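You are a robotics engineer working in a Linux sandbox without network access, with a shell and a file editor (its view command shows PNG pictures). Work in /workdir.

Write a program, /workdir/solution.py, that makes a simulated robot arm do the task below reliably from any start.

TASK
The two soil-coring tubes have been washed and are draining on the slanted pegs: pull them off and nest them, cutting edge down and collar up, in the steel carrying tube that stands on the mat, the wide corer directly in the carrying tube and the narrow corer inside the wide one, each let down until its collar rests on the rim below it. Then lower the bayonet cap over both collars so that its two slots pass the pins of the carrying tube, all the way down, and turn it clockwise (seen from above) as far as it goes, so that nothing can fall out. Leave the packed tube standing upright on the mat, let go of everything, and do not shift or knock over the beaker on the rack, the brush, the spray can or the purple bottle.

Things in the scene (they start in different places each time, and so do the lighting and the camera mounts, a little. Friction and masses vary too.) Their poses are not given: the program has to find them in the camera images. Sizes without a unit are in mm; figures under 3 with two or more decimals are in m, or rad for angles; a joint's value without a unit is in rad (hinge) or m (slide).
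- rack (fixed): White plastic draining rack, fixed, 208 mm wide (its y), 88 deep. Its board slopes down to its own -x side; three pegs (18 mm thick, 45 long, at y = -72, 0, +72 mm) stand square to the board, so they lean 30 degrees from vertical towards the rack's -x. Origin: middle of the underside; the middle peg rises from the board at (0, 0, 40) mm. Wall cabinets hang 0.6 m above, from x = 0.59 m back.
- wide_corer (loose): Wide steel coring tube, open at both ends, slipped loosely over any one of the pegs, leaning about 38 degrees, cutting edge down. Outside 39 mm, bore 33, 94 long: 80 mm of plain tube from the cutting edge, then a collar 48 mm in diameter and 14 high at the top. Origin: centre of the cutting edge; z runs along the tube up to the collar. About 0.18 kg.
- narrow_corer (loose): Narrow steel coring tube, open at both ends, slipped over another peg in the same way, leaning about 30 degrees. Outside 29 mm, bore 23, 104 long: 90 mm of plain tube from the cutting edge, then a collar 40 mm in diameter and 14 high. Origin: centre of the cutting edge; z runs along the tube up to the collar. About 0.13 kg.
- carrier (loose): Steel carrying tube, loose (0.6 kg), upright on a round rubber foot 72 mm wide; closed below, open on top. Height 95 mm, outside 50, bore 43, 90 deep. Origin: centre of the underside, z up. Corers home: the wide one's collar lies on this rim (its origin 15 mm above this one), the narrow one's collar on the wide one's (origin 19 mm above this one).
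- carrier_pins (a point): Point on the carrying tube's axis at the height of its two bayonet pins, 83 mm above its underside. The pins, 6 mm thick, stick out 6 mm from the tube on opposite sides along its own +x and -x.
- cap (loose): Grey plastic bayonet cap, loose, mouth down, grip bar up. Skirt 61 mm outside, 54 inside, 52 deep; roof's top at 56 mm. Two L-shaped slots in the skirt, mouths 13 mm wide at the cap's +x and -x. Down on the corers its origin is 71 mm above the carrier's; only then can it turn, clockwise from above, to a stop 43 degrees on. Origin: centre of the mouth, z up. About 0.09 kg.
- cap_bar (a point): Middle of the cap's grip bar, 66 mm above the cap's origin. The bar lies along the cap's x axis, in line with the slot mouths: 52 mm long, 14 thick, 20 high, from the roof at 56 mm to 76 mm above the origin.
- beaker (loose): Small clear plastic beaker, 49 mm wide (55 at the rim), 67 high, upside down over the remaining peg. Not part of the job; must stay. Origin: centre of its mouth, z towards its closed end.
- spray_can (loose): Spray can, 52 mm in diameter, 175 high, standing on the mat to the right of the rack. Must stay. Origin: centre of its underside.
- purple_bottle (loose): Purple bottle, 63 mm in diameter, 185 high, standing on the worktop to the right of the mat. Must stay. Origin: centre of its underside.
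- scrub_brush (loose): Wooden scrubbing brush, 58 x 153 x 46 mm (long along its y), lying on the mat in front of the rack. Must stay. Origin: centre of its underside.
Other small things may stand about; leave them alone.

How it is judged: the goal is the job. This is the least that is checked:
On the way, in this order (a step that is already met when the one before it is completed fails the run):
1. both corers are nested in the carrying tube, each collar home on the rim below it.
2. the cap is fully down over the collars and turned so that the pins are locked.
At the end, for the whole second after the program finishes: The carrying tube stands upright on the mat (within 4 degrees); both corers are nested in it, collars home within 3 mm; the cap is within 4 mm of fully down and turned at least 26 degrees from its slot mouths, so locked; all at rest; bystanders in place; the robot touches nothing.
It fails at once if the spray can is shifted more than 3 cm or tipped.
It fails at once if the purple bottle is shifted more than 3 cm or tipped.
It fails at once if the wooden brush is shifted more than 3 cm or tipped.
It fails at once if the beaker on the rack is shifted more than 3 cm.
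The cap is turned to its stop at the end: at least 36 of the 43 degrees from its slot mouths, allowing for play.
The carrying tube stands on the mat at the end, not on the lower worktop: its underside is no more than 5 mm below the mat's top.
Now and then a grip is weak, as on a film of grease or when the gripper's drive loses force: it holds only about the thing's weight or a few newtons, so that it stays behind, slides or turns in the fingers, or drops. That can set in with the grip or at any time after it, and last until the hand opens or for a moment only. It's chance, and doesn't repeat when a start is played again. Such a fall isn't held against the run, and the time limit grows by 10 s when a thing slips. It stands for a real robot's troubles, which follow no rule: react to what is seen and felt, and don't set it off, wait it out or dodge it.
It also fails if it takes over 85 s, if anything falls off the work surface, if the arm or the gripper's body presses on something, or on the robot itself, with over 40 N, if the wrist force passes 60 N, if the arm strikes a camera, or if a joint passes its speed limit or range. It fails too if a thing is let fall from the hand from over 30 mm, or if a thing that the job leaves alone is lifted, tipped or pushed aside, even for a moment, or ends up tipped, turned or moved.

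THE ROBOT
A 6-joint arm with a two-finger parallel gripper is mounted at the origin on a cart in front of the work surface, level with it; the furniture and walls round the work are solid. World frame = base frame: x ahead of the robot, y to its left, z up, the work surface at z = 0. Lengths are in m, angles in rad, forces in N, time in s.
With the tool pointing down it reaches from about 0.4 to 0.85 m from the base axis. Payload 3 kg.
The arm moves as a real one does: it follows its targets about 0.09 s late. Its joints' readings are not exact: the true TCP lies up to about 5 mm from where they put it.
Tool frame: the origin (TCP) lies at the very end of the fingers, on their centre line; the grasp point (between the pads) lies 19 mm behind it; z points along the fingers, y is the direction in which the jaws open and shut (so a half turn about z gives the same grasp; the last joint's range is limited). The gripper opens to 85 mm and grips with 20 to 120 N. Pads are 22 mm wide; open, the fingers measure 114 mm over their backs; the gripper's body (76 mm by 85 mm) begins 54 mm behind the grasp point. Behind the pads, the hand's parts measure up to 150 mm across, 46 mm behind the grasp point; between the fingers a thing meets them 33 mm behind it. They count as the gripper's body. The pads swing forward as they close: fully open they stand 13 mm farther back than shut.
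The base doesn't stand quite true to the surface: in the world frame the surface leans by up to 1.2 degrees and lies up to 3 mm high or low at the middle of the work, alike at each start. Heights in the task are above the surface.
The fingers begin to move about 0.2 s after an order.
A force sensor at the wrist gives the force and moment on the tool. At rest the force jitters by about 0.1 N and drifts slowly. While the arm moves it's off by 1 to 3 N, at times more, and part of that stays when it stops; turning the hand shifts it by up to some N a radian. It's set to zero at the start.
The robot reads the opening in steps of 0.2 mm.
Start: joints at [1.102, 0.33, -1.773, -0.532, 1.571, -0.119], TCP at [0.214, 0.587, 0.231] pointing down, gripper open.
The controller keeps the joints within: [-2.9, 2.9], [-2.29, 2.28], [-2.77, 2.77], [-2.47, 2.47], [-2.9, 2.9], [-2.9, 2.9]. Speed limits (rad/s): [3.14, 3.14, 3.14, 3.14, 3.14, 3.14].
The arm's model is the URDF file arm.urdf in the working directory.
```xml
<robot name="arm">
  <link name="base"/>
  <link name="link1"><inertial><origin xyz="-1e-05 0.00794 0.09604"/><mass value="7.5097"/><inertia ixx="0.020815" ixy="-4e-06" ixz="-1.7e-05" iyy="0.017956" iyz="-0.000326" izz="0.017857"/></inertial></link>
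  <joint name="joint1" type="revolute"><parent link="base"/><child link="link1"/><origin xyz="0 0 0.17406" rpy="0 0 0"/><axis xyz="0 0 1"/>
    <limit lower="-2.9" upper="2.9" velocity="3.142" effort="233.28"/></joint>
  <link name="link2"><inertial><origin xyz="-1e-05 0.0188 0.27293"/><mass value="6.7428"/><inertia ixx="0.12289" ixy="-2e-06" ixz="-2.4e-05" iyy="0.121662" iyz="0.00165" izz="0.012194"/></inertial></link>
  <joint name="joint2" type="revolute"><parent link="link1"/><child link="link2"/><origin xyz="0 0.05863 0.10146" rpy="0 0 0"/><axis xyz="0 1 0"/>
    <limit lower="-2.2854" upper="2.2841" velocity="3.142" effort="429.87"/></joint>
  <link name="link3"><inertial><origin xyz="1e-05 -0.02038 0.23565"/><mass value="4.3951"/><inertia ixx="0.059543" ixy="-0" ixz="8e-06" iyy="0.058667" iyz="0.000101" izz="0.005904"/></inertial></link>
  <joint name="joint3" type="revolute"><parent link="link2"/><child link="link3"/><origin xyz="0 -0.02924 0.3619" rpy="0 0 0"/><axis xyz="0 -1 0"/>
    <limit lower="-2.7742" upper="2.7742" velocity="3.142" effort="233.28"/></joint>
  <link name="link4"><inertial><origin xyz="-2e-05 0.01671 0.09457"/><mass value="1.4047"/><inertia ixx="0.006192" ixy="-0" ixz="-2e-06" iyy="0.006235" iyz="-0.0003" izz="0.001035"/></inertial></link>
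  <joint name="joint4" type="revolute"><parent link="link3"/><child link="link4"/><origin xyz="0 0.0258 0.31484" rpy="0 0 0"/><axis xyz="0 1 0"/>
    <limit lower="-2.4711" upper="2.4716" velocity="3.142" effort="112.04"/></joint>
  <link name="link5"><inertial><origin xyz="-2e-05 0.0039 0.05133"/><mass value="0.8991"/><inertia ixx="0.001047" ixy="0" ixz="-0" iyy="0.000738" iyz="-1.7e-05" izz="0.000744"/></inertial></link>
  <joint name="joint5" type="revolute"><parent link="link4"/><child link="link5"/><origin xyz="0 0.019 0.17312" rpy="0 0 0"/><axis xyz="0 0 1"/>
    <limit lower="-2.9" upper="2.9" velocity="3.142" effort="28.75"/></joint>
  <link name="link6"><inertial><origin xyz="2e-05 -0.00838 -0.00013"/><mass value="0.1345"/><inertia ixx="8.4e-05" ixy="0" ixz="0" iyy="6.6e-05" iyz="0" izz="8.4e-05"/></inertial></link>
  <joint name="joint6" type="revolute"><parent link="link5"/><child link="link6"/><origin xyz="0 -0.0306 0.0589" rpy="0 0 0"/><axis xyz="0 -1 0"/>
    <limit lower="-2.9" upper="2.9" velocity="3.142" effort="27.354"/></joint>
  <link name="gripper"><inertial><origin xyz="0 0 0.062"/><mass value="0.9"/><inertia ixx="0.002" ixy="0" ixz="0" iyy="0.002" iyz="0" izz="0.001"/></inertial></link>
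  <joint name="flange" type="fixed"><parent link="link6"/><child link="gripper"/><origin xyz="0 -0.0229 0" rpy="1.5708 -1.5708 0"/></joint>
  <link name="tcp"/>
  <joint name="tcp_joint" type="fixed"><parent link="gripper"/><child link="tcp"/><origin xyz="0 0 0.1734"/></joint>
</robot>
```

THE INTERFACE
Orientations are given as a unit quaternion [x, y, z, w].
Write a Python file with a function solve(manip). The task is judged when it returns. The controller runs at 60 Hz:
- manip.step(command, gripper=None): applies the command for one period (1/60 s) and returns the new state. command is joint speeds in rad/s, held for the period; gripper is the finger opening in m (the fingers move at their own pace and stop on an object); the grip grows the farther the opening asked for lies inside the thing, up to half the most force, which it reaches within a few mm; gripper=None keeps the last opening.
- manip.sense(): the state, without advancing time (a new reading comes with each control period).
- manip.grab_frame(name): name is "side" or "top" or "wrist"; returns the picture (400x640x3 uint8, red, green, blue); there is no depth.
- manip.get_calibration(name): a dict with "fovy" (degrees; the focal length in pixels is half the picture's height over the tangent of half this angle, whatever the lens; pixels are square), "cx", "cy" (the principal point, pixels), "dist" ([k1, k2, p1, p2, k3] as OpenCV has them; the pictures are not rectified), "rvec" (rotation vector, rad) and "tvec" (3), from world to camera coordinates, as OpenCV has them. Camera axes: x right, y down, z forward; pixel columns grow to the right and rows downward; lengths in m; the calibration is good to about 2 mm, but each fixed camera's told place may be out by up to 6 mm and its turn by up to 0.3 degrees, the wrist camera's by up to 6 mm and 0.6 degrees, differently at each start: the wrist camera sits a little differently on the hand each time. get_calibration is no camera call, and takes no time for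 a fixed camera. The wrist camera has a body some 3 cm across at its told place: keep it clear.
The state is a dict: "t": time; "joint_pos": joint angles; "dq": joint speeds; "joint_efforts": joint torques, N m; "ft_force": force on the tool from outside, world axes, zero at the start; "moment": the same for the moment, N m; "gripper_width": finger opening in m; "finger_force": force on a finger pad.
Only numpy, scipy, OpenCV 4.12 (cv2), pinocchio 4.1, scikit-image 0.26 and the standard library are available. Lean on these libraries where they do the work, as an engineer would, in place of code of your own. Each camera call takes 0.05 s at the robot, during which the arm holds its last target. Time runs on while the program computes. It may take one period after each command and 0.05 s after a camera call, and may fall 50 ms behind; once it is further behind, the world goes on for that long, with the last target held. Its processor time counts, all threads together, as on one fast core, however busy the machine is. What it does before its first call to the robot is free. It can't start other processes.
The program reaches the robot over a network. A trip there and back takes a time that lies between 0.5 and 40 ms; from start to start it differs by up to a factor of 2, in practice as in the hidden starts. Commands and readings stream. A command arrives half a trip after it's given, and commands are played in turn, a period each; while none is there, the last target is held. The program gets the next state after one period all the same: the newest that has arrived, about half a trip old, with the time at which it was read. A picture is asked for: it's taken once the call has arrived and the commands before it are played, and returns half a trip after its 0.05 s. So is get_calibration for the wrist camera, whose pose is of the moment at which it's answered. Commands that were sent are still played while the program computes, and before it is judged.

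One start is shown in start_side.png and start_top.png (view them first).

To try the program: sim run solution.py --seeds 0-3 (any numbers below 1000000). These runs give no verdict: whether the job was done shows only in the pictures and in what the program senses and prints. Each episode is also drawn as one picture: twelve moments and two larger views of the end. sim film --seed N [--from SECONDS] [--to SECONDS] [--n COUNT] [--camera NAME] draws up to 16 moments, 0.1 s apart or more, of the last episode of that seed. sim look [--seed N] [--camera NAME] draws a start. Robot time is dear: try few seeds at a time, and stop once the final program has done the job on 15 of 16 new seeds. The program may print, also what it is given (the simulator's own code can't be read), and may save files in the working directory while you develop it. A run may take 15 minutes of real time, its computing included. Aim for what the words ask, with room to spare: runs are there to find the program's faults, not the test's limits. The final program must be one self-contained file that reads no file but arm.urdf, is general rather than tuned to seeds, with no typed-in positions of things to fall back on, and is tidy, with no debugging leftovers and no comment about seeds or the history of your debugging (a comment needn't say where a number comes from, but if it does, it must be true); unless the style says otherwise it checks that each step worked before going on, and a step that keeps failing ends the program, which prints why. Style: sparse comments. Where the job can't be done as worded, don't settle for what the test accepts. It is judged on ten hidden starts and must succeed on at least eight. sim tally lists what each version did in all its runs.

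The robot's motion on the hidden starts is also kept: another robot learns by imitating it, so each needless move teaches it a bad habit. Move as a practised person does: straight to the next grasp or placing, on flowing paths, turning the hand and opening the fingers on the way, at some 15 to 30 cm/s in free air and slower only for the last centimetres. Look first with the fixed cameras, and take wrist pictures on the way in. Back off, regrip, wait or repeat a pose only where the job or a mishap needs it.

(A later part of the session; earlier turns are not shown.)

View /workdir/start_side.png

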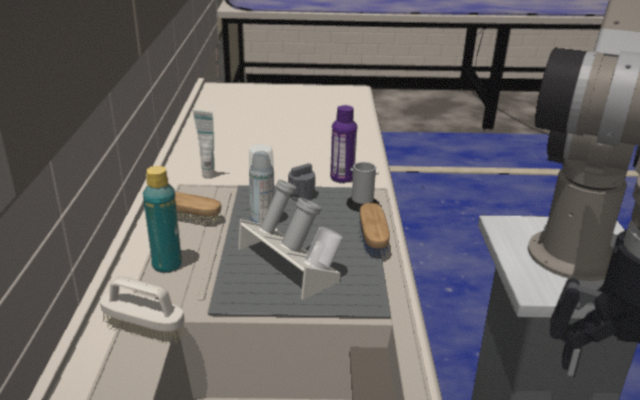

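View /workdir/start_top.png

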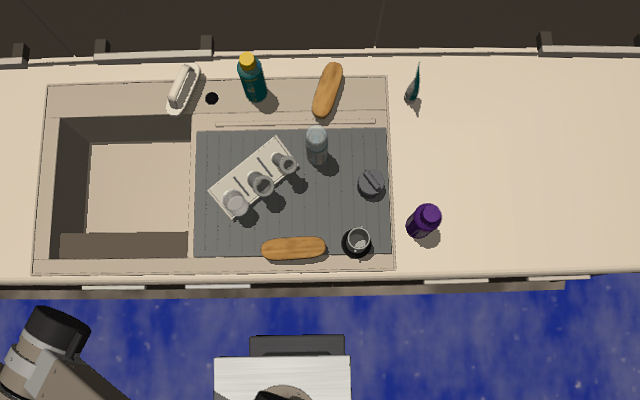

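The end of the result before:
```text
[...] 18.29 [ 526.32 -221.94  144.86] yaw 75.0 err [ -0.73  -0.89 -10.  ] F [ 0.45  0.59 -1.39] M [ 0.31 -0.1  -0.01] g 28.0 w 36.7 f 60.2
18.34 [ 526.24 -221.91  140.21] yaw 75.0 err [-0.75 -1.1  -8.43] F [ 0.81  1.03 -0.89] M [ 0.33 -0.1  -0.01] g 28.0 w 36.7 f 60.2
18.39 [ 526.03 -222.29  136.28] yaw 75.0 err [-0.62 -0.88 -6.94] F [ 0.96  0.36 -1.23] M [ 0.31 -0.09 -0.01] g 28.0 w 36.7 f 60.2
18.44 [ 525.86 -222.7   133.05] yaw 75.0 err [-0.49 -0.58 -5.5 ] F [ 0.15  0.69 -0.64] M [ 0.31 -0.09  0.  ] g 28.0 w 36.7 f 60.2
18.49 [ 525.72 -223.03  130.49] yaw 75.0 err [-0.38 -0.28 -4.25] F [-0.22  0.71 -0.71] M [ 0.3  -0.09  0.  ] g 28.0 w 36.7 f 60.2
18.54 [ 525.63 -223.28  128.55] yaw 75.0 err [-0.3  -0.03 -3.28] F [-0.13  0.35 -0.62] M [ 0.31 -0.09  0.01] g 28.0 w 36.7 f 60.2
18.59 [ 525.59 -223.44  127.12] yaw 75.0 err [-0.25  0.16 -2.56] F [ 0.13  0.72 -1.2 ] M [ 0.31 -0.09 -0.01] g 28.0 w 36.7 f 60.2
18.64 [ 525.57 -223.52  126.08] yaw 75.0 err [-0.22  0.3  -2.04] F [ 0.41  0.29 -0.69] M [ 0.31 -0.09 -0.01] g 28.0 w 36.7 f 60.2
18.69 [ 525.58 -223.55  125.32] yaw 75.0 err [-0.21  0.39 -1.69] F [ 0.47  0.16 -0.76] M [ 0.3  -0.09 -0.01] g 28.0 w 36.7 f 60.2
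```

```bash
cd /workdir; python - <<'E'
s=open("solution.py").read()
def rep(a,b):
    global s
    assert a in s,a
    s=s.replace(a,b)
rep('''    return Shape(name, cylinders=((tube, 4 - length, -14), (collar, -13, -1.5)),
                 circles=((tube, 4 - length), (collar - 0.4, -0.8), (bore + 0.5, -0.3)),
''','''    return Shape(name, cylinders=((tube, 8 - length, -14), (collar, -13, -1.5)),
                 circles=((bore + 0.9, -length), (collar, -8.5), (collar, -1.5), (collar - 1.5, 0),
                          (bore + 1, 0), (bore, -1)),
''')
rep('''cylinders=((36, 0, 2), (25, 15, 95)),
                circles=((36.1, 2), (25, 15), (24.6, 95), (21.8, 95)))''','''cylinders=((36.1, 0, 1.3), (25, 15.4, 94.6)),
                circles=((36.1, 1.3), (25, 15.4), (24.5, 95), (21.8, 94.9)))''')
rep('''cylinders=((30.5, 0, 55),)''','''cylinders=((30.6, 0, 55),)''')
rep('''circles=((30.5, 0.5), (30, 55.5))''','''circles=((30.6, 0.5), (29.9, 55.5))''')
rep('''CAN = Shape(''','''PEGBOARD = Shape("pegboard", boxes=[((-50, -104, -45), (48, 104, 0))]
                 + [((-9, y - 9, 0), (9, y + 9, 45)) for y in (-72, 0, 72)])
CAN = Shape(''')
a=s.index('        """Distance of the points (body frame)'); b=s.index("def corer_shape")
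s=s[:a]+'''        """Distance of the points (body frame) from the solids."""
        outside = [np.c_[norm(points[:, :2], axis=1) - r, np.maximum(z0 - points[:, 2], points[:, 2] - z1)]
                   for r, z0, z1 in np.reshape(self.cylinders, (-1, 3)) * MM]
        outside += [np.maximum(corners.min(0) - points, points - corners.max(0))
                    for corners in np.reshape(self.boxes, (-1, 2, 3)) * MM]
        return np.min([norm(d.clip(0), axis=1) + d.max(1).clip(None, 0) for d in outside], 0)


'''+s[b:]
rep('''def on_peg(rack''','''def peg_foot(rack, peg):
    return rack @ pose((0, 72 * MM * peg, 40 * MM), -30 * DEG * Y)


def on_peg(rack''')
rep('''    foot = rack @ pose((0, 72 * MM * peg, 40 * MM), -30 * DEG * Y)
''','''    foot = peg_foot(rack, peg)
''')
rep("WIDE: ((-6, 0), (-4, 4), (-2, 8)), NARROW: ((-2, 0),)","WIDE: ((-6, 0), (-4, 4), (-2, 8)), NARROW: ((-2, 0),)")
rep('''def reach_room(T):
    """Room (m) left at this hand pose before a joint limit, or before the wrist comes near the base."""
    heading = np.arctan2(T[1, 3], T[0, 3])
    q = ik(T, np.array([heading, 0.3, -2.2, -0.9, np.pi / 2, heading - np.arctan2(T[1, 0], T[0, 0])]))
    fk(q)
''','''def facing(hand):
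    """The compass direction of the hand's camera side."""
    return np.arctan2(hand[0, 1], -hand[1, 1])


def posture(hand):
    bearing = np.arctan2(hand[1, 3], hand[0, 3])
    return ik(hand, np.array([bearing, 0.3, -2.2, -0.9, np.pi / 2, bearing - facing(hand)]))


def reach_room(hand):
    """Room (m) left at this hand pose before a joint limit, or before the wrist comes near the base."""
    q = posture(hand)
    if not np.allclose(fk(q), hand, atol=1e-3):
        return -1.0
''')
rep('''def curve(poses):''','''def by_way_of(a, b, grip):
    """Control poses between a and b that make a wide turn go the way the last joint allows."""
    qa, qb = posture(a @ inv(grip)), posture(b @ inv(grip))
    if abs(qa[5] - qb[5]) < 2:
        return []
    middle = fk((qa + qb) / 2) @ grip
    middle[:3, 3] = (a + b)[:3, 3] / 2
    return [middle]


def curve(poses):''')
a=s.index("    def slide(self"); b=s.index("# ---------------------------------------------------------------- the job")
s=s[:a]+'''    def slide(self, goal, grip, profile, gate, guard):
        """Bring the frame `grip` onto the goal's z axis by the gate's height, and go on down that axis.

        The profile lists (height, speed) in mm, lowest first. Returns False if the guard stopped it.
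        """
        heights, speeds = np.transpose(profile) * MM
        start = inv(goal) @ self.target @ grip
        height, aside, askew = start[2, 3], start[:3, 3] * [1, 1, 0], pin.log3(start[:3, :3])
        duration = 0.15 + max(norm(aside) / 0.05, norm(askew) / 0.5)
        lined_up = False

        def joints(z, t):
            left = (1 + np.cos(np.pi * np.clip(t / duration, 0, 1))) / 2
            return ik(goal @ pose(z * Z + aside * left, askew * left) @ inv(grip), self.q)

        for t in itertools.count(1 / RATE, 1 / RATE):
            here = (inv(goal) @ self.actual @ grip)[:3, 3]
            lined_up |= t > duration + (0 if norm(here[:2]) < 0.8 * MM else 0.8)
            wanted = np.interp(height, heights, speeds)
            if not lined_up:
                wanted = min(wanted, max(height - gate, 0) / max(duration - t, 0.12))
            self.speed += np.clip(wanted - self.speed, -0.8 / RATE, 0.5 / RATE)
            height = max(height - self.speed / RATE, heights[0])
            # Joints stick when they reverse; feeding their error back frees them sooner.
            error = joints(here[2], t - LAG) - self.state["joint_pos"]
            self.step(joints(height, t) + min(1, 10 * t) * (1.3 * error).clip(-0.01, 0.01))
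            if guard():
                return False
            if height <= heights[0]:
                self.speed = 0.0
                return True

    def feels(self, limit):
        """A guard that trips when the wrist force has changed by more than the limit."""
        zero = self.wrench[:3].copy()
        return lambda: norm(self.wrench[:3] - zero) > limit


'''+s[b:]
rep('''            if guard and guard():
                self.halt()
                return False''','''            if guard and guard():
                self.speed = 0.0
                return False''')
a=s.index("class Job:")
s=s[:a]+'''class Job:
    def __init__(self, manip):
        self.manip, self.arm = manip, Arm(manip)
        self.lenses = {name: Lens(manip.get_calibration(name), faint)
                       for name, faint in (("top", 2.5), ("side", 2.5), ("wrist", 1.2))}
        top, side, wrist = (View(manip.grab_frame(name), lens) for name, lens in self.lenses.items())
        self.mount = camera_mount(wrist, self.arm.actual)
        self.where, self.pegs = survey(top, side)
        self.rack_seen = False
        self.carrier_views = []
        self.packed = []
        self.held = self.grip = self.slots = None

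    def run(self):
        for thing in (WIDE, NARROW, CAP):
            for _ in range(5):
                try:
                    if thing is CAP:
                        self.close_tube()
                    else:
                        self.nest(thing)
                    break
                except Mishap as mishap:
                    print(f"{thing.name}: {mishap}")
                    if self.recover(thing):
                        break
            else:
                raise Failure(f"the {thing.name} could not be put in place")
            self.packed.append(thing)
        print("done: the corers are nested and the cap is locked")

    def nest(self, corer):
        self.carry(self.pick_corer(corer))
        felt = self.insert()
        self.release()
        if not felt:
            raise Mishap("it was not felt to come home")

    def close_tube(self):
        way = self.pick_cap()
        if not self.is_home(CAP):
            self.carry(way)
            self.insert()
        self.lock()
        self.release()
        self.arm.move([self.arm.target @ pose(-0.08 * Z)])
        self.arm.wait(0.15)
        view, _ = self.look()
        self.where[CAP], share = locate([view], CAP, [self.where[CAP]], grid(3 * MM, MM), spread((3, 3, 3), (1, 1, 5)))
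        print("final", share, apply(inv(self.where[CARRIER]), self.where[CAP][:3, 3]) / MM, self.cap_turn(self.where[CAP]) / DEG)
        if not self.is_home(CAP) or self.cap_turn(self.where[CAP]) < CAP_TRAVEL - 6 * DEG:
            raise Mishap("it does not look locked")

    # ------------------------------------------------------------ looking

    def look(self):
        """A wrist view, with the hand's pose at the moment of the picture."""
        before = self.manip.sense()
        picture = self.manip.grab_frame("wrist")
        after = self.manip.sense()
        track = CubicHermiteSpline(*([before[key], after[key]] for key in ("t", "joint_pos", "dq")))
        hand = fk(track(max(before["t"], after["t"] - 0.05)))
        view = View(picture, self.lenses["wrist"], hand @ self.mount)
        view.blockers = [(fingers(self.arm.width), hand)]
        return view, hand

    def see_rack(self, view):
        guess = self.where[RACK]
        reach, depths = (5, (0,)) if self.rack_seen else (21, (-5, 0, 5))
        rack, share = locate([view], RACK, [shifted(guess, d * MM * Z) for d in depths], grid(reach * MM, 1.3 * MM),
                             spread((10, 10, 10), (0.6, 0.6, 2)), tries=1)
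        print("rack", share, (rack - guess)[:3, 3] / MM)
        if share < 0.35:
            raise Failure("the rack is not where the fixed cameras showed it")
        if not self.rack_seen:
            self.where = {shape: shifted(T, (rack - guess)[:3, 3]) for shape, T in self.where.items()}
        self.where[RACK], self.rack_seen = rack, True

    def see_corer(self, view, corer):
        if corer in self.pegs:
            self.see_rack(view)
            guesses = on_peg(self.where[RACK], self.pegs[corer], corer)
            shifts, sigmas = grid(7 * MM, 0.7 * MM, *guesses[0][:3, :2].T), spread((5, 5, 2), (4, 4, 0))
        else:
            guesses = [shifted(self.where[corer], d * MM * view.camera[:3, 2]) @ turn(a * DEG * X)
                       for d in (-6, 0, 6) for a in (-5, 0, 5)]
            shifts, sigmas = grid(15 * MM, MM, *view.camera[:3, :2].T), spread((8, 8, 8), (6, 6, 0))
        T, share = locate([view], corer, guesses, shifts, sigmas)
        print("corer", share, (T - guesses[0])[:3, 3] / MM, angle(T[:3, 2], Z) / DEG)
        if share < 0.45:
            raise Mishap("it is not where it was expected")
        self.where[corer] = T

    def see_cap(self, views, reach, yaws):
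        guesses = [self.where[CAP] @ turn(yaw * DEG * Z) for yaw in yaws]
        T, share = locate(views, CAP, guesses, grid(reach * MM, MM), spread((5, 5, 1.5), (0.3, 0.3, 8)), tries=1)
        print("cap", share, (T - self.where[CAP])[:3, 3] / MM, np.arctan2(T[1, 0], T[0, 0]) / DEG)
        if share < 0.35:
            raise Mishap("it is not where it was expected")
        self.where[CAP] = T

    def see_held(self, view, hand):
        """Measure how the thing sits in the fingers, in which it may have slid or turned."""
        thing, expected = self.held, hand @ self.grip
        pivot = hand @ pose((0, 0, -setback(thing.width) - 5 * MM))
        sigmas = spread((3, 3, 3), (3, 3, 1 if thing is CAP else 0))

        def fit(swings, reach, tries):
            guesses = [pivot @ turn(a * DEG * Y) @ inv(pivot) @ expected for a in swings]
            return locate([view], thing, guesses, grid(reach * MM, 0.7 * MM, hand[:3, 0], hand[:3, 2]), sigmas, tries)

        T, share = fit((-2, 0, 2), 3.5, 1)
        print("held", share, pin.log6(inv(expected) @ T).vector / np.r_[[MM] * 3, [DEG] * 3])
        if share < 0.6:
            T, share = best([(T, share), fit(range(-60, 61, 3), 14, 5)])
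            print("held again", share, pin.log6(inv(expected) @ T).vector / np.r_[[MM] * 3, [DEG] * 3])
        if share < 0.35:
            raise Failure(f"the {thing.name} is not to be seen between the fingers")
        self.grip = inv(hand) @ T
        view.blockers.append((thing, T))

    def see_carrier(self, view, reach):
        guess = self.where[CARRIER]
        view.blockers += [(shape, self.where[shape]) for shape in self.packed]
        guesses = [shifted(guess, d * MM * Z) for d in ((-4, 0, 4) if reach > 6 else (0,))]
        T, share = locate([view], CARRIER, guesses, grid(reach * MM, 0.9 * MM), spread((10, 10, 5), (0.7, 0.7, 0)))
        print("carrier", share, (T - guess)[:3, 3] / MM, T[:3, 2])
        if share < 0.5:
            if reach < 30:
                return self.see_carrier(view, 30)
            raise Failure("the carrying tube is not standing where it stood")
        if not self.carrier_views:
            cap = self.where[CAP]
            self.where[CAP] = frame(cap[:3, 3] - T[:3, 2] * apply(inv(T), cap[:3, 3])[2], T[:3, 2], cap[:3, 0])
        self.where[CARRIER] = T
        view.blockers.append((CARRIER, T))
        for shape in self.packed:
            self.where[shape] = T @ pose(HOME[shape] * Z)
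        if self.held is NARROW:
            wide, share = locate([view], WIDE, [self.where[WIDE]], grid(2 * MM, 0.5 * MM),
                                 spread((2, 2, 0.3), (0.2, 0.2, 0)))
            print("wide", share, apply(inv(T), wide[:3, 3]) / MM)
            if share > 0.4:
                self.where[WIDE] = wide
        self.carrier_views.append((view, T))

    def see_pins(self):
        """The cap's turn on the carrier at which its slot mouths meet the pins."""
        yaws = np.arange(-90, 90, 0.5) * DEG
        matches = [pin_matches(view, T, yaws) for view, T in self.carrier_views]
        self.slots = yaws[np.argmax(np.sum(matches, 0))]
        print("pins", self.slots / DEG, [(yaws[np.argmax(m)] / DEG).round(1).item() for m in matches], np.max(matches, 1))

    def cap_turn(self, cap):
        """How far the cap is turned clockwise from where its slot mouths meet the pins."""
        x = (inv(self.where[CARRIER]) @ cap)[:3, 0]
        return (self.slots - np.arctan2(x[1], x[0]) + np.pi / 2) % np.pi - np.pi / 2

    def is_home(self, thing):
        x, y, z = apply(inv(self.where[CARRIER]), self.where[thing][:3, 3])
        return np.hypot(x, y) < 8 * MM and abs(z - HOME[thing]) < 4 * MM

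    # ------------------------------------------------------------ planning

    def room(self, hand, opening, ignore):
        """The hand's least distance from the mat, the other things and the arm's limits."""
        centres, radii = hand_spheres(opening)
        centres = apply(hand, centres)
        things = {**self.where, PEGBOARD: peg_foot(self.where[RACK], 0)}
        gaps = [centres[:, 2] - things.pop(RACK)[2, 3] + 5 * MM]
        for shape, T in things.items():
            if shape not in ignore:
                doubt = 16 * MM if shape in (CAN, BOTTLE) else -6 * MM if shape in self.pegs else 0
                gaps.append(shape.distance(apply(inv(T), centres)) - doubt)
        return min((np.min(gaps, 0) - radii).min(), reach_room(hand))

    def corer_seat(self, corer, grip, preferred=75 * DEG):
        """The corer's pose at home, turned so that the hand has room; and that room."""
        below = self.where[WIDE] @ pose(-HOME[WIDE] * Z) if corer is NARROW else self.where[CARRIER]
        upright = frame(apply(below, HOME[corer] * Z), self.where[CARRIER][:3, 2], X)
        yaws = preferred + np.array([0, 15, -15, 30, -30, 45, -45, -70, -100, -130, -160]) * DEG
        seats = [upright @ turn((yaw - facing(upright @ inv(grip))) * Z) for yaw in yaws]

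        def room(T):
            hand = T @ inv(grip)
            return min(self.room(hand, corer.width + 14 * MM, (CARRIER, WIDE, corer)), reach_room(shifted(hand, 0.13 * Z)))

        return first_roomy(seats, room, 5 * MM)

    def seat(self, preferred=75 * DEG):
        """The held thing's pose when it is home."""
        if self.held is not CAP:
            return self.corer_seat(self.held, self.grip, preferred)[0]
        seats = [self.where[CARRIER] @ pose(HOME[CAP] * Z, (self.slots + half) * Z) for half in (0, np.pi)]
        return min(seats, key=lambda T: abs(facing(T @ inv(self.grip)) - CAP_TRAVEL / 2))

    def plan_corer_grip(self, corer, way_out):
        if corer in self.pegs:
            options = itertools.product(range(-40, 61, 10), range(20, 41, 5))
        else:
            options = [(swing + half, tilt * sign) for swing in (0, 20, -20, 50, -50, 90) for tilt in range(20, 81, 10)
                       for half, sign in ((0, 1), (180, -1))]
        options = sorted(options, key=lambda o: abs((o[0] + 90) % 180 - 90) + 3 * abs(o[1]))

        def room(grip):
            hand, opening = self.where[corer] @ inv(grip), corer.width + 14 * MM
            space = self.room(hand, opening, (corer,))
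            if space > 0:
                space = min(space, self.corer_seat(corer, grip)[1] + 5 * MM,
                            *(self.room(T, opening, (corer,)) for T in (shifted(hand, way_out), hand @ pose(-40 * MM * Z))))
            return space

        grip, space = first_roomy((collar_grip(corer, swing * DEG, tilt * DEG) for swing, tilt in options), room)
        print("grip", angle(grip[:3, 2], -Z) / DEG, facing(self.where[corer] @ inv(grip)) / DEG, space)
        if space < -8 * MM:
            raise Failure(f"there is no room to grasp the {corer.name}")
        return grip

    # ------------------------------------------------------------ picking up

    def fly(self, way, opening, end_speed=0.0):
        """Fly the empty hand over the other things to the way's last pose, setting the fingers en route."""
        arm, safe = self.arm, 0.21
        here = arm.target
        if here[2, 3] < safe and norm((way[0] - here)[:2, 3]) > 0.05:
            away, first = (shifted(T, max(0, safe - T[2, 3]) * Z) for T in (here @ pose(-0.07 * Z), way[0]))
            way = [away, *by_way_of(away, first, np.eye(4)), first, *way[1:]]
        else:
            way = by_way_of(here, way[0], np.eye(4)) + way
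        bump = arm.feels(15)

        def guard():
            if norm((arm.actual - here)[:3, 3]) > 0.04:
                arm.opening = opening
            return bump()

        if not arm.move(way, end_speed=end_speed, guard=guard):
            arm.halt()
            raise Failure("the hand met something on its way")
        arm.opening = opening

    def approach(self, hand, distance, opening):
        self.fly([hand @ pose(-(distance + 0.07) * Z), hand @ pose(-distance * Z)], opening, 0.05)

    def grasp(self, thing, grip):
        arm, back = self.arm, turn(np.pi * X)
        hand = self.where[thing] @ inv(grip)
        if not arm.slide(hand @ back, back, ((0, 25), (8, 70), (25, 130)), 12 * MM, arm.feels(7)):
            arm.halt()
            raise Mishap("the fingers met something on the way in")
        arm.q_rest = None
        arm.step(ik(hand, arm.q))
        arm.opening = thing.width - 12 * MM
        arm.wait(0.7, lambda: arm.state["finger_force"] > 30)
        if abs(arm.width - thing.width + 2 * MM) > 4 * MM:
            raise Mishap("the fingers did not close on it")
        self.held, self.grip = thing, grip

    def slipped(self):
        return self.arm.width < self.held.width - 7 * MM

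    def pick_corer(self, corer):
        """Grasp the corer; returns the way that takes it clear."""
        # A little steeper than the peg, so that the tube comes away from the side on which it rests.
        pull = self.where[RACK][:3, :3] @ unit(np.array([-0.47, 0, 0.88])) if corer in self.pegs else Z
        grip = self.plan_corer_grip(corer, 60 * MM * pull)
        self.approach(self.where[corer] @ inv(grip), 55 * MM, corer.width + 14 * MM)
        self.see_corer(self.look()[0], corer)
        self.grasp(corer, grip)
        start = self.where[corer]
        clear = shifted(start, 85 * MM * pull)
        return [shifted(start, 25 * MM * pull), shifted(start, 75 * MM * pull), shifted(clear, (0.26 - clear[2, 3]) * Z)]

    def pick_cap(self):
        """Grasp the cap by its bar; returns the way that takes it clear."""
        opening, views = CAP.width + 18 * MM, []
        if self.slots is None:
            self.see_pins()
            views = [view for view, _ in self.carrier_views[-2:]]
            self.see_cap(views, 14, range(-16, 17, 8))
        if self.where[CAP][0, 0] < 0:
            self.where[CAP] = self.where[CAP] @ turn(np.pi * Z)
        ignore = (CAP, CARRIER, WIDE, NARROW) if self.where[CAP][2, 3] > 0.05 else (CAP,)
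        grip, space = first_roomy([bar_grip(tilt * DEG) for tilt in (0, 10, -10, 20, -20)],
                                  lambda g: self.room(self.where[CAP] @ inv(g), opening, ignore))
        print("cap grip", angle(grip[:3, 2], -Z) / DEG, space)
        self.approach(self.where[CAP] @ inv(grip), 60 * MM, opening)
        self.see_cap(views + [self.look()[0]], 4 if views else 10, (0,) if views else (-8, 0, 8))
        self.grasp(CAP, grip)
        start = self.where[CAP]
        return [shifted(start, 30 * MM * Z), shifted(start, (0.175 - start[2, 3]) * Z)]

    # ------------------------------------------------------------ putting in

    def hover(self, seat):
        return seat @ pose((MOUTH[self.held] - HOME[self.held] + 22 * MM) * Z)

    def move_held(self, way, speed, end_speed):
        arm = self.arm
        # The pads press the thing down as they close; that force goes as soon as it is lifted.
        lifted = arm.state["t"] + 0.4

        def guard():
            return self.slipped() or norm(arm.wrench[:3]) > (16 if arm.state["t"] > lifted else 45)

        if not arm.move(way, self.grip, speed, end_speed, 0.5, guard):
            if self.slipped():
                raise Mishap("it slipped from the fingers")
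            arm.halt()
            raise Failure(f"the {self.held.name} caught on something")

    def carry(self, way):
        """Take the held thing by the given poses to just above the carrier's mouth."""
        hover = self.hover(self.seat())
        above = hover @ pose(max(25 * MM, way[-1][2, 3] - hover[2, 3]) * Z)
        self.move_held(way + by_way_of(way[-1], above, self.grip) + [above, hover @ pose(10 * MM * Z), hover], 0.25, 0.03)

    def aim(self):
        """Measure the held thing and the carrier in one picture; returns the thing's seat."""
        for _ in range(4):
            view, hand = self.look()
            if self.slipped():
                raise Mishap("it slipped from the fingers")
            self.see_held(view, hand)
            self.see_carrier(view, 5 if self.carrier_views else 16)
            if self.held is CAP:
                self.see_pins()
            seat = self.seat(facing(hand))
            if angle(seat[:3, 2], (hand @ self.grip)[:3, 2]) < 6 * DEG:
                return seat
            print(f"{self.held.name}: it has turned in the fingers")
            self.move_held([self.hover(seat)], 0.15, 0)
            self.arm.wait(0.2)
        raise Failure(f"the {self.held.name} keeps turning in the fingers")

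    def lower(self, seat):
        """Let the held thing down until something is felt; returns that wrench, or None."""
        arm, lead = self.arm, pose(-self.held.length * Z)
        mouth = (MOUTH[self.held] - HOME[self.held]) / MM
        if self.held is CAP:
            profile = ((-5, 10), (1, 10), (5, 30), (18, 30), (24, 45), (55, 45), (70, 70))
        else:
            profile = ((-5, 10), (1, 10), (8, 55), (22, 120), (mouth - 28, 120), (mouth - 12, 35), (mouth + 3, 35), (mouth + 15, 70))
        zero = arm.wrench.copy()

        def touch():
            change = arm.wrench - zero
            zero[:] += 0.02 * change
            return change[2] > 2.5 + 15 * arm.speed or norm(change[:2]) > 6 or self.slipped()

        if arm.slide(seat @ lead, self.grip @ lead, profile, (mouth + 2) * MM, touch):
            return None
        arm.halt()
        if self.slipped():
            raise Mishap("it slipped from the fingers")
        return arm.wrench - zero

    def insert(self):
        """Let the held thing down to its home; returns whether it was felt to arrive there."""
        arm, thing = self.arm, self.held
        nudge, twists = np.zeros(3), iter((6, -6, 11, -11, 0, 0))
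        twist = 0
        for _ in range(5):
            seat = shifted(self.aim(), nudge) @ turn(twist * DEG * Z)
            wrench = self.lower(seat)
            self.where[thing] = arm.actual @ self.grip
            height = apply(inv(seat), self.where[thing][:3, 3])[2]
            print("contact", apply(inv(seat), self.where[thing][:3, 3]) / MM, wrench)
            # A corer that has slid up between the pads stops early, with the pads on the rim.
            pads = apply(inv(self.grip), np.array([[x, 0, -setback(thing.width)] for x in (-9 * MM, 9 * MM)]))
            early = 0 if thing is CAP else np.clip(-pads[:, 2].min() - 14 * MM, 0, 22 * MM)
            if height < early + 3 * MM:
                if thing is CAP:
                    self.slots += twist * DEG
                return wrench is not None and height < 3 * MM
            print(f"{thing.name}: it caught {height / MM:.0f} mm short of home")
            if thing is CAP and height < 19 * MM:
                twist = next(twists)
            else:
                nudge = nudge + 1.3 * MM * self.way_off(wrench)
            self.move_held([self.hover(seat)], 0.1, 0)
            arm.wait(0.15)
        raise Failure(f"the {thing.name} does not go into place")

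    def way_off(self, wrench):
        """The level direction that takes the held thing off the edge on which it has landed."""
        force, moment = wrench[:3], wrench[3:]
        if norm(force[:2]) > 0.6 * force[2]:
            return unit(force * [1, 1, 0])
        end = apply(self.where[self.held], -self.held.length * Z)
        lever = end - apply(self.arm.actual, -FLANGE * Z)
        side = unit(np.cross(Z, moment - np.cross(lever, force)))
        return side if self.held is CAP else -side

    def lock(self):
        """Turn the cap clockwise until its stop is felt."""
        arm = self.arm
        start = arm.target @ self.grip
        zero, left = arm.wrench[5], CAP_TRAVEL - self.cap_turn(start)

        def stopped():
            return arm.wrench[5] - zero > 0.12 or self.slipped()

        free = left < 10 * DEG or arm.move([start @ turn((8 * DEG - left) * Z)], self.grip, 0.15, 0.05, guard=stopped)
        free = free and arm.move([start @ turn((-12 * DEG - left) * Z)], self.grip, 0.05, guard=stopped)
        arm.halt()
        self.where[CAP] = arm.actual @ self.grip
        print("lock", free, self.cap_turn(self.where[CAP]) / DEG, arm.wrench)
        if free or self.cap_turn(self.where[CAP]) < CAP_TRAVEL - 7 * DEG:
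            raise Mishap("its stop was not felt where it should be")

    def release(self):
        arm, width = self.arm, self.held.width
        arm.opening = width + 14 * MM
        arm.wait(1.0, lambda: arm.width > width + 2 * MM)
        self.held = None

    # ------------------------------------------------------------ recovering

    def recover(self, thing):
        """Find out where the thing has got to; returns True if it is a corer and home."""
        arm, last = self.arm, self.where[thing]
        if self.held:
            last = arm.actual @ self.grip
        self.held = thing
        self.release()
        if thing in self.pegs and norm((last - self.where[thing])[:3, 3]) < 45 * MM and not self.retried(thing):
            return False
        spot = last[:3, 3] * [1, 1, 0]
        over = frame(spot + 0.3 * Z, -Z, X) @ turn(15 * DEG * Y) @ pose(-0.06 * X)
        self.fly([over, over], 85 * MM)
        arm.wait(0.4)
        view, _ = self.look()
        raise Failure("no recovery")

    def retried(self, thing):
        return False


def solve(manip):
    try:
        Job(manip).run()
    except Failure as failure:
        print(f"stopped: {failure}")
'''
s=s.replace("        arm.q_rest = None\n","")
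rep("LAG = 0.11\n","LAG = 0.11\nFLANGE = 0.1734\n")
open("solution.py","w").write(s)
E
sim run dev/run.py --seeds 0-3
```

```text
seed 0: ran (26.94 s, 0.47 s of it while the program computed)
  peaks (forces smoothed over 0.04 s; joint_speed as a share of its limit): {'wrist_N': 22.42, 'joint_speed': 0.54}
  printed:
    grip 19.999999999999993 34.41036808759004 0.01253716120190667
    rack 0.8197424892703863 [-6.642 -3.717 -1.318]
    corer 0.8253275109170306 [ 1.812 -0.015 -1.44 ] 29.598257671446905
    held 0.6818181818181818 [ 0.826  0.162 -0.076  0.086  0.064 -0.   ]
    carrier 0.9353233830845771 [-0.799 -0.896  3.561] [0.02  0.009 1.   ]
    contact [-0.263 -0.35  -0.937] [-0.754  0.619  5.928 -0.257  0.303 -0.062]
    grip 19.999999999999993 34.41036808759004 0.024803025707421215
    rack 0.7939914163090128 [-1.895 -0.059  2.766]
    corer 0.8422459893048129 [ 2.837  0.751 -3.315] 29.438696598437353
    held 0.7154989384288747 [-0.193  0.216 -0.209 -0.047  0.269 -0.   ]
    carrier 0.8707482993197279 [-0.266 -0.308 -0.453] [0.022 0.011 1.   ]
    wide 0.5161290322580645 [ -0.009  -0.081 108.951]
    contact [-0.168 -0.414 -0.574] [-1.052  0.712  5.939 -0.271  0.276 -0.067]
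    pins -16.0 [-16.0, -16.5] [16.881 20.975]
    cap 0.7709677419354839 [-4.052  0.879 -0.42 ] 13.01826500947493
    cap grip 19.999999999999993 0.015077662423217314
    cap 0.5402750491159135 [-0.013  0.175  0.218] 12.600334883379116
    held 0.6832579185520362 [1.625 0.664 0.627 0.683 1.565 0.298]
    carrier 0.9470198675496688 [-0.143  1.626  0.53 ] [ 0.027 -0.006  1.   ]
    pins -16.0 [-16.0, -16.5, 47.0] [16.881 20.975  4.388]
    contact [ 0.432 -0.286 -0.056] [-0.76   0.719  6.613  0.344  0.715 -0.04 ]
    lock False 3.7548523953061115 [-0.754 -2.112 18.525  0.328  1.458  0.134]
    cap: its stop was not felt where it should be
    stopped: no recovery
    saved run 6
seed 1: ran (28.03 s, 0.47 s of it while the program computed)
  peaks (forces smoothed over 0.04 s; joint_speed as a share of its limit): {'wrist_N': 18.41, 'joint_speed': 0.59}
  printed:
    grip 19.999999999999993 55.898487072986 0.017865882860331892
    rack 0.730593607305936 [  1.169 -11.58    0.615]
    corer 0.8017817371937639 [ 1.946  0.461 -2.242] 29.66182932665484
    held 0.8333333333333334 [ 0.632  0.14  -0.177 -0.091 -0.118  0.   ]
    carrier 0.8970588235294118 [-0.18   0.849  0.68 ] [0.017 0.009 1.   ]
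    contact [-0.267 -0.323 -0.912] [-1.026  0.341  4.937 -0.217  0.279 -0.053]
    grip 19.999999999999993 55.898487072986 0.023109360847778215
    rack 0.8243243243243243 [ 1.009  1.744 -2.379]
    corer 0.8442622950819673 [ 3.023  1.517 -0.354] 29.58136707887395
    held 0.8252212389380531 [ 0.219  0.126 -0.145  0.01  -0.083 -0.   ]
    carrier 0.8951048951048951 [-0.146 -0.233  0.644] [0.021 0.014 1.   ]
    wide 0.6586345381526104 [ -0.167  -0.209 108.939]
    contact [ 0.275 -0.411 -1.505] [-0.73   0.209  4.753 -0.23   0.171 -0.049]
    pins -8.5 [-8.0, -8.5] [17.147 15.79 ]
    cap 0.7609427609427609 [-1.938 -1.387 -0.649] -18.738386767516552
    cap grip 0.0 0.024097365763759433
    cap 0.7677824267782427 [-0.16   0.082 -0.562] -18.435137525536568
    held 0.6779661016949152 [-0.609  0.344 -1.285  0.309  0.602 -0.102]
    carrier 0.9655172413793104 [-0.84   1.335 -1.085] [ 0.026 -0.003  1.   ]
    pins -8.5 [-8.0, -8.5, -9.0] [17.147 15.79  11.481]
    contact [ 0.452 -0.034 -0.553] [-0.642  0.212  4.142  0.124  0.167 -0.003]
    lock False 50.38333753199027 [-1.44   0.724 18.047  0.108  0.026  0.115]
    final 0.7142857142857143 [ 0.    -0.25  70.353] 49.555028318715244
    done: the corers are nested and the cap is locked
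    saved run 7
seed 2: ran (27.17 s, 0.47 s of it while the program computed)
  peaks (forces smoothed over 0.04 s; joint_speed as a share of its limit): {'wrist_N': 16.07, 'joint_speed': 0.59}
  printed:
    grip 19.999999999999993 36.30070830414418 0.012594987076809342
    rack 0.8165137614678899 [-8.643 -6.245  0.486]
    corer 0.8400900900900901 [ 1.194  0.14  -2.009] 29.788727136453062
    held 0.839041095890411 [ 0.546  0.035  0.009 -0.098  0.031  0.   ]
    carrier 0.9306930693069307 [0.511 1.234 0.731] [0.015 0.005 1.   ]
    contact [-0.517 -0.265  0.335] [-1.121  0.64   5.896 -0.251  0.292 -0.075]
    grip 19.999999999999993 36.30070830414418 0.024611071979790008
    rack 0.777292576419214 [-0.512 -0.029  1.937]
    corer 0.8743169398907104 [ 2.547  1.106 -3.852] 29.56138817598239
    held 0.8401727861771058 [ 0.683  0.064  0.178 -0.099  0.059  0.   ]
    carrier 0.9041095890410958 [-0.024 -0.043  1.256] [0.018 0.009 1.   ]
    wide 0.5344129554655871 [  0.351   0.857 108.99 ]
    contact [-0.224 -0.331 -0.918] [-0.705  0.604  4.842 -0.126  0.118 -0.033]
    pins 13.5 [13.5, 13.5] [ 9.367 12.043]
    cap 0.7928802588996764 [-0.036  2.636  0.248] -0.5491489793319521
    cap grip 19.999999999999993 0.014447465011287394
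    cap 0.7416173570019724 [0.01  0.724 0.96 ] 0.44959088459203117
    held 0.7663551401869159 [-0.312  0.273  0.068  0.522  1.64   0.127]
    carrier 0.9219858156028369 [-0.722 -0.11   0.201] [0.026 0.003 1.   ]
    pins 14.0 [13.5, 13.5, 15.5] [ 9.367 12.043  8.455]
    contact [ 0.535 -0.182 -0.325] [-0.924  1.15   6.217  0.121  0.694 -0.091]
    lock False 5.653957756773016 [-0.026 -1.324 14.173 -0.125  0.851  0.071]
    cap: its stop was not felt where it should be
    stopped: no recovery
    saved run 8
seed 3: ran (31.62 s, 0.47 s of it while the program computed)
  peaks (forces smoothed over 0.04 s; joint_speed as a share of its limit): {'wrist_N': 17.91, 'joint_speed': 0.59}
  printed:
    grip 19.999999999999993 47.698498036495394 0.012594987076809328
    rack 0.8008474576271186 [-2.615  0.235  0.07 ]
    corer 0.7973856209150327 [ 2.933 -0.095 -0.886] 29.51439845561755
    wide corer: it slipped from the fingers
    grip 19.999999999999993 47.33569584148902 0.011966841017275302
    rack 0.7890295358649789 [-1.302 -0.035  2.911]
    corer 0.8227571115973742 [ 1.905  0.836 -4.014] 29.708996098572598
    held 0.6821305841924399 [-0.655  0.119 -3.012 -0.62  -0.076  0.   ]
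    carrier 0.935 [-1.468  2.007  1.119] [0.015 0.009 1.   ]
    contact [-0.091 -0.305 -0.81 ] [-0.795  0.371  4.929 -0.222  0.18  -0.057]
    grip 19.999999999999993 65.19373879349538 0.013924227917837435
    rack 0.8716577540106952 [ 1.497  0.254 -2.76 ]
    corer 0.8252688172043011 [ 3.214  0.867 -1.587] 29.473799154664796
    held 0.75 [ 0.143  0.191 -0.837 -0.589 -0.057  0.   ]
    carrier 0.8904109589041096 [-0.205 -0.305  0.577] [0.02  0.013 1.   ]
    wide 0.5122950819672131 [ -0.27   -0.255 108.938]
    contact [ 0.059 -0.374 -1.332] [-0.744  0.428  4.679 -0.213  0.196 -0.049]
    pins 14.999999999999998 [14.5, 11.5] [18.968  7.239]
    cap 0.6830065359477124 [-4.698  1.399  0.283] -16.54652494931102
    cap grip 0.0 0.0292631338186195
    cap 0.6919917864476386 [-0.367 -0.231 -0.375] -16.812305469798865
    held 0.7556818181818182 [-1.252  0.231 -1.25   0.135  1.229  0.246]
    carrier 0.940677966101695 [-1.451  1.404 -1.356] [0.026 0.001 1.   ]
    pins 15.5 [14.5, 11.5, 12.5] [18.968  7.239  4.305]
    contact [0.741 0.141 0.5  ] [-1.011  0.485  4.29   0.069  0.204 -0.009]
    lock True 54.21364322595502 [ 0.007 -0.042 -1.117  0.024  0.022  0.042]
    cap: its stop was not felt where it should be
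    stopped: no recovery
    saved run 9
seed 0 drawn, picture: /workdir/pics/film_54_0.png
seed 1 drawn, picture: /workdir/pics/film_54_1.png
seed 2 drawn, picture: /workdir/pics/film_54_2.png
seed 3 drawn, picture: /workdir/pics/film_54_3.png
4 run
```

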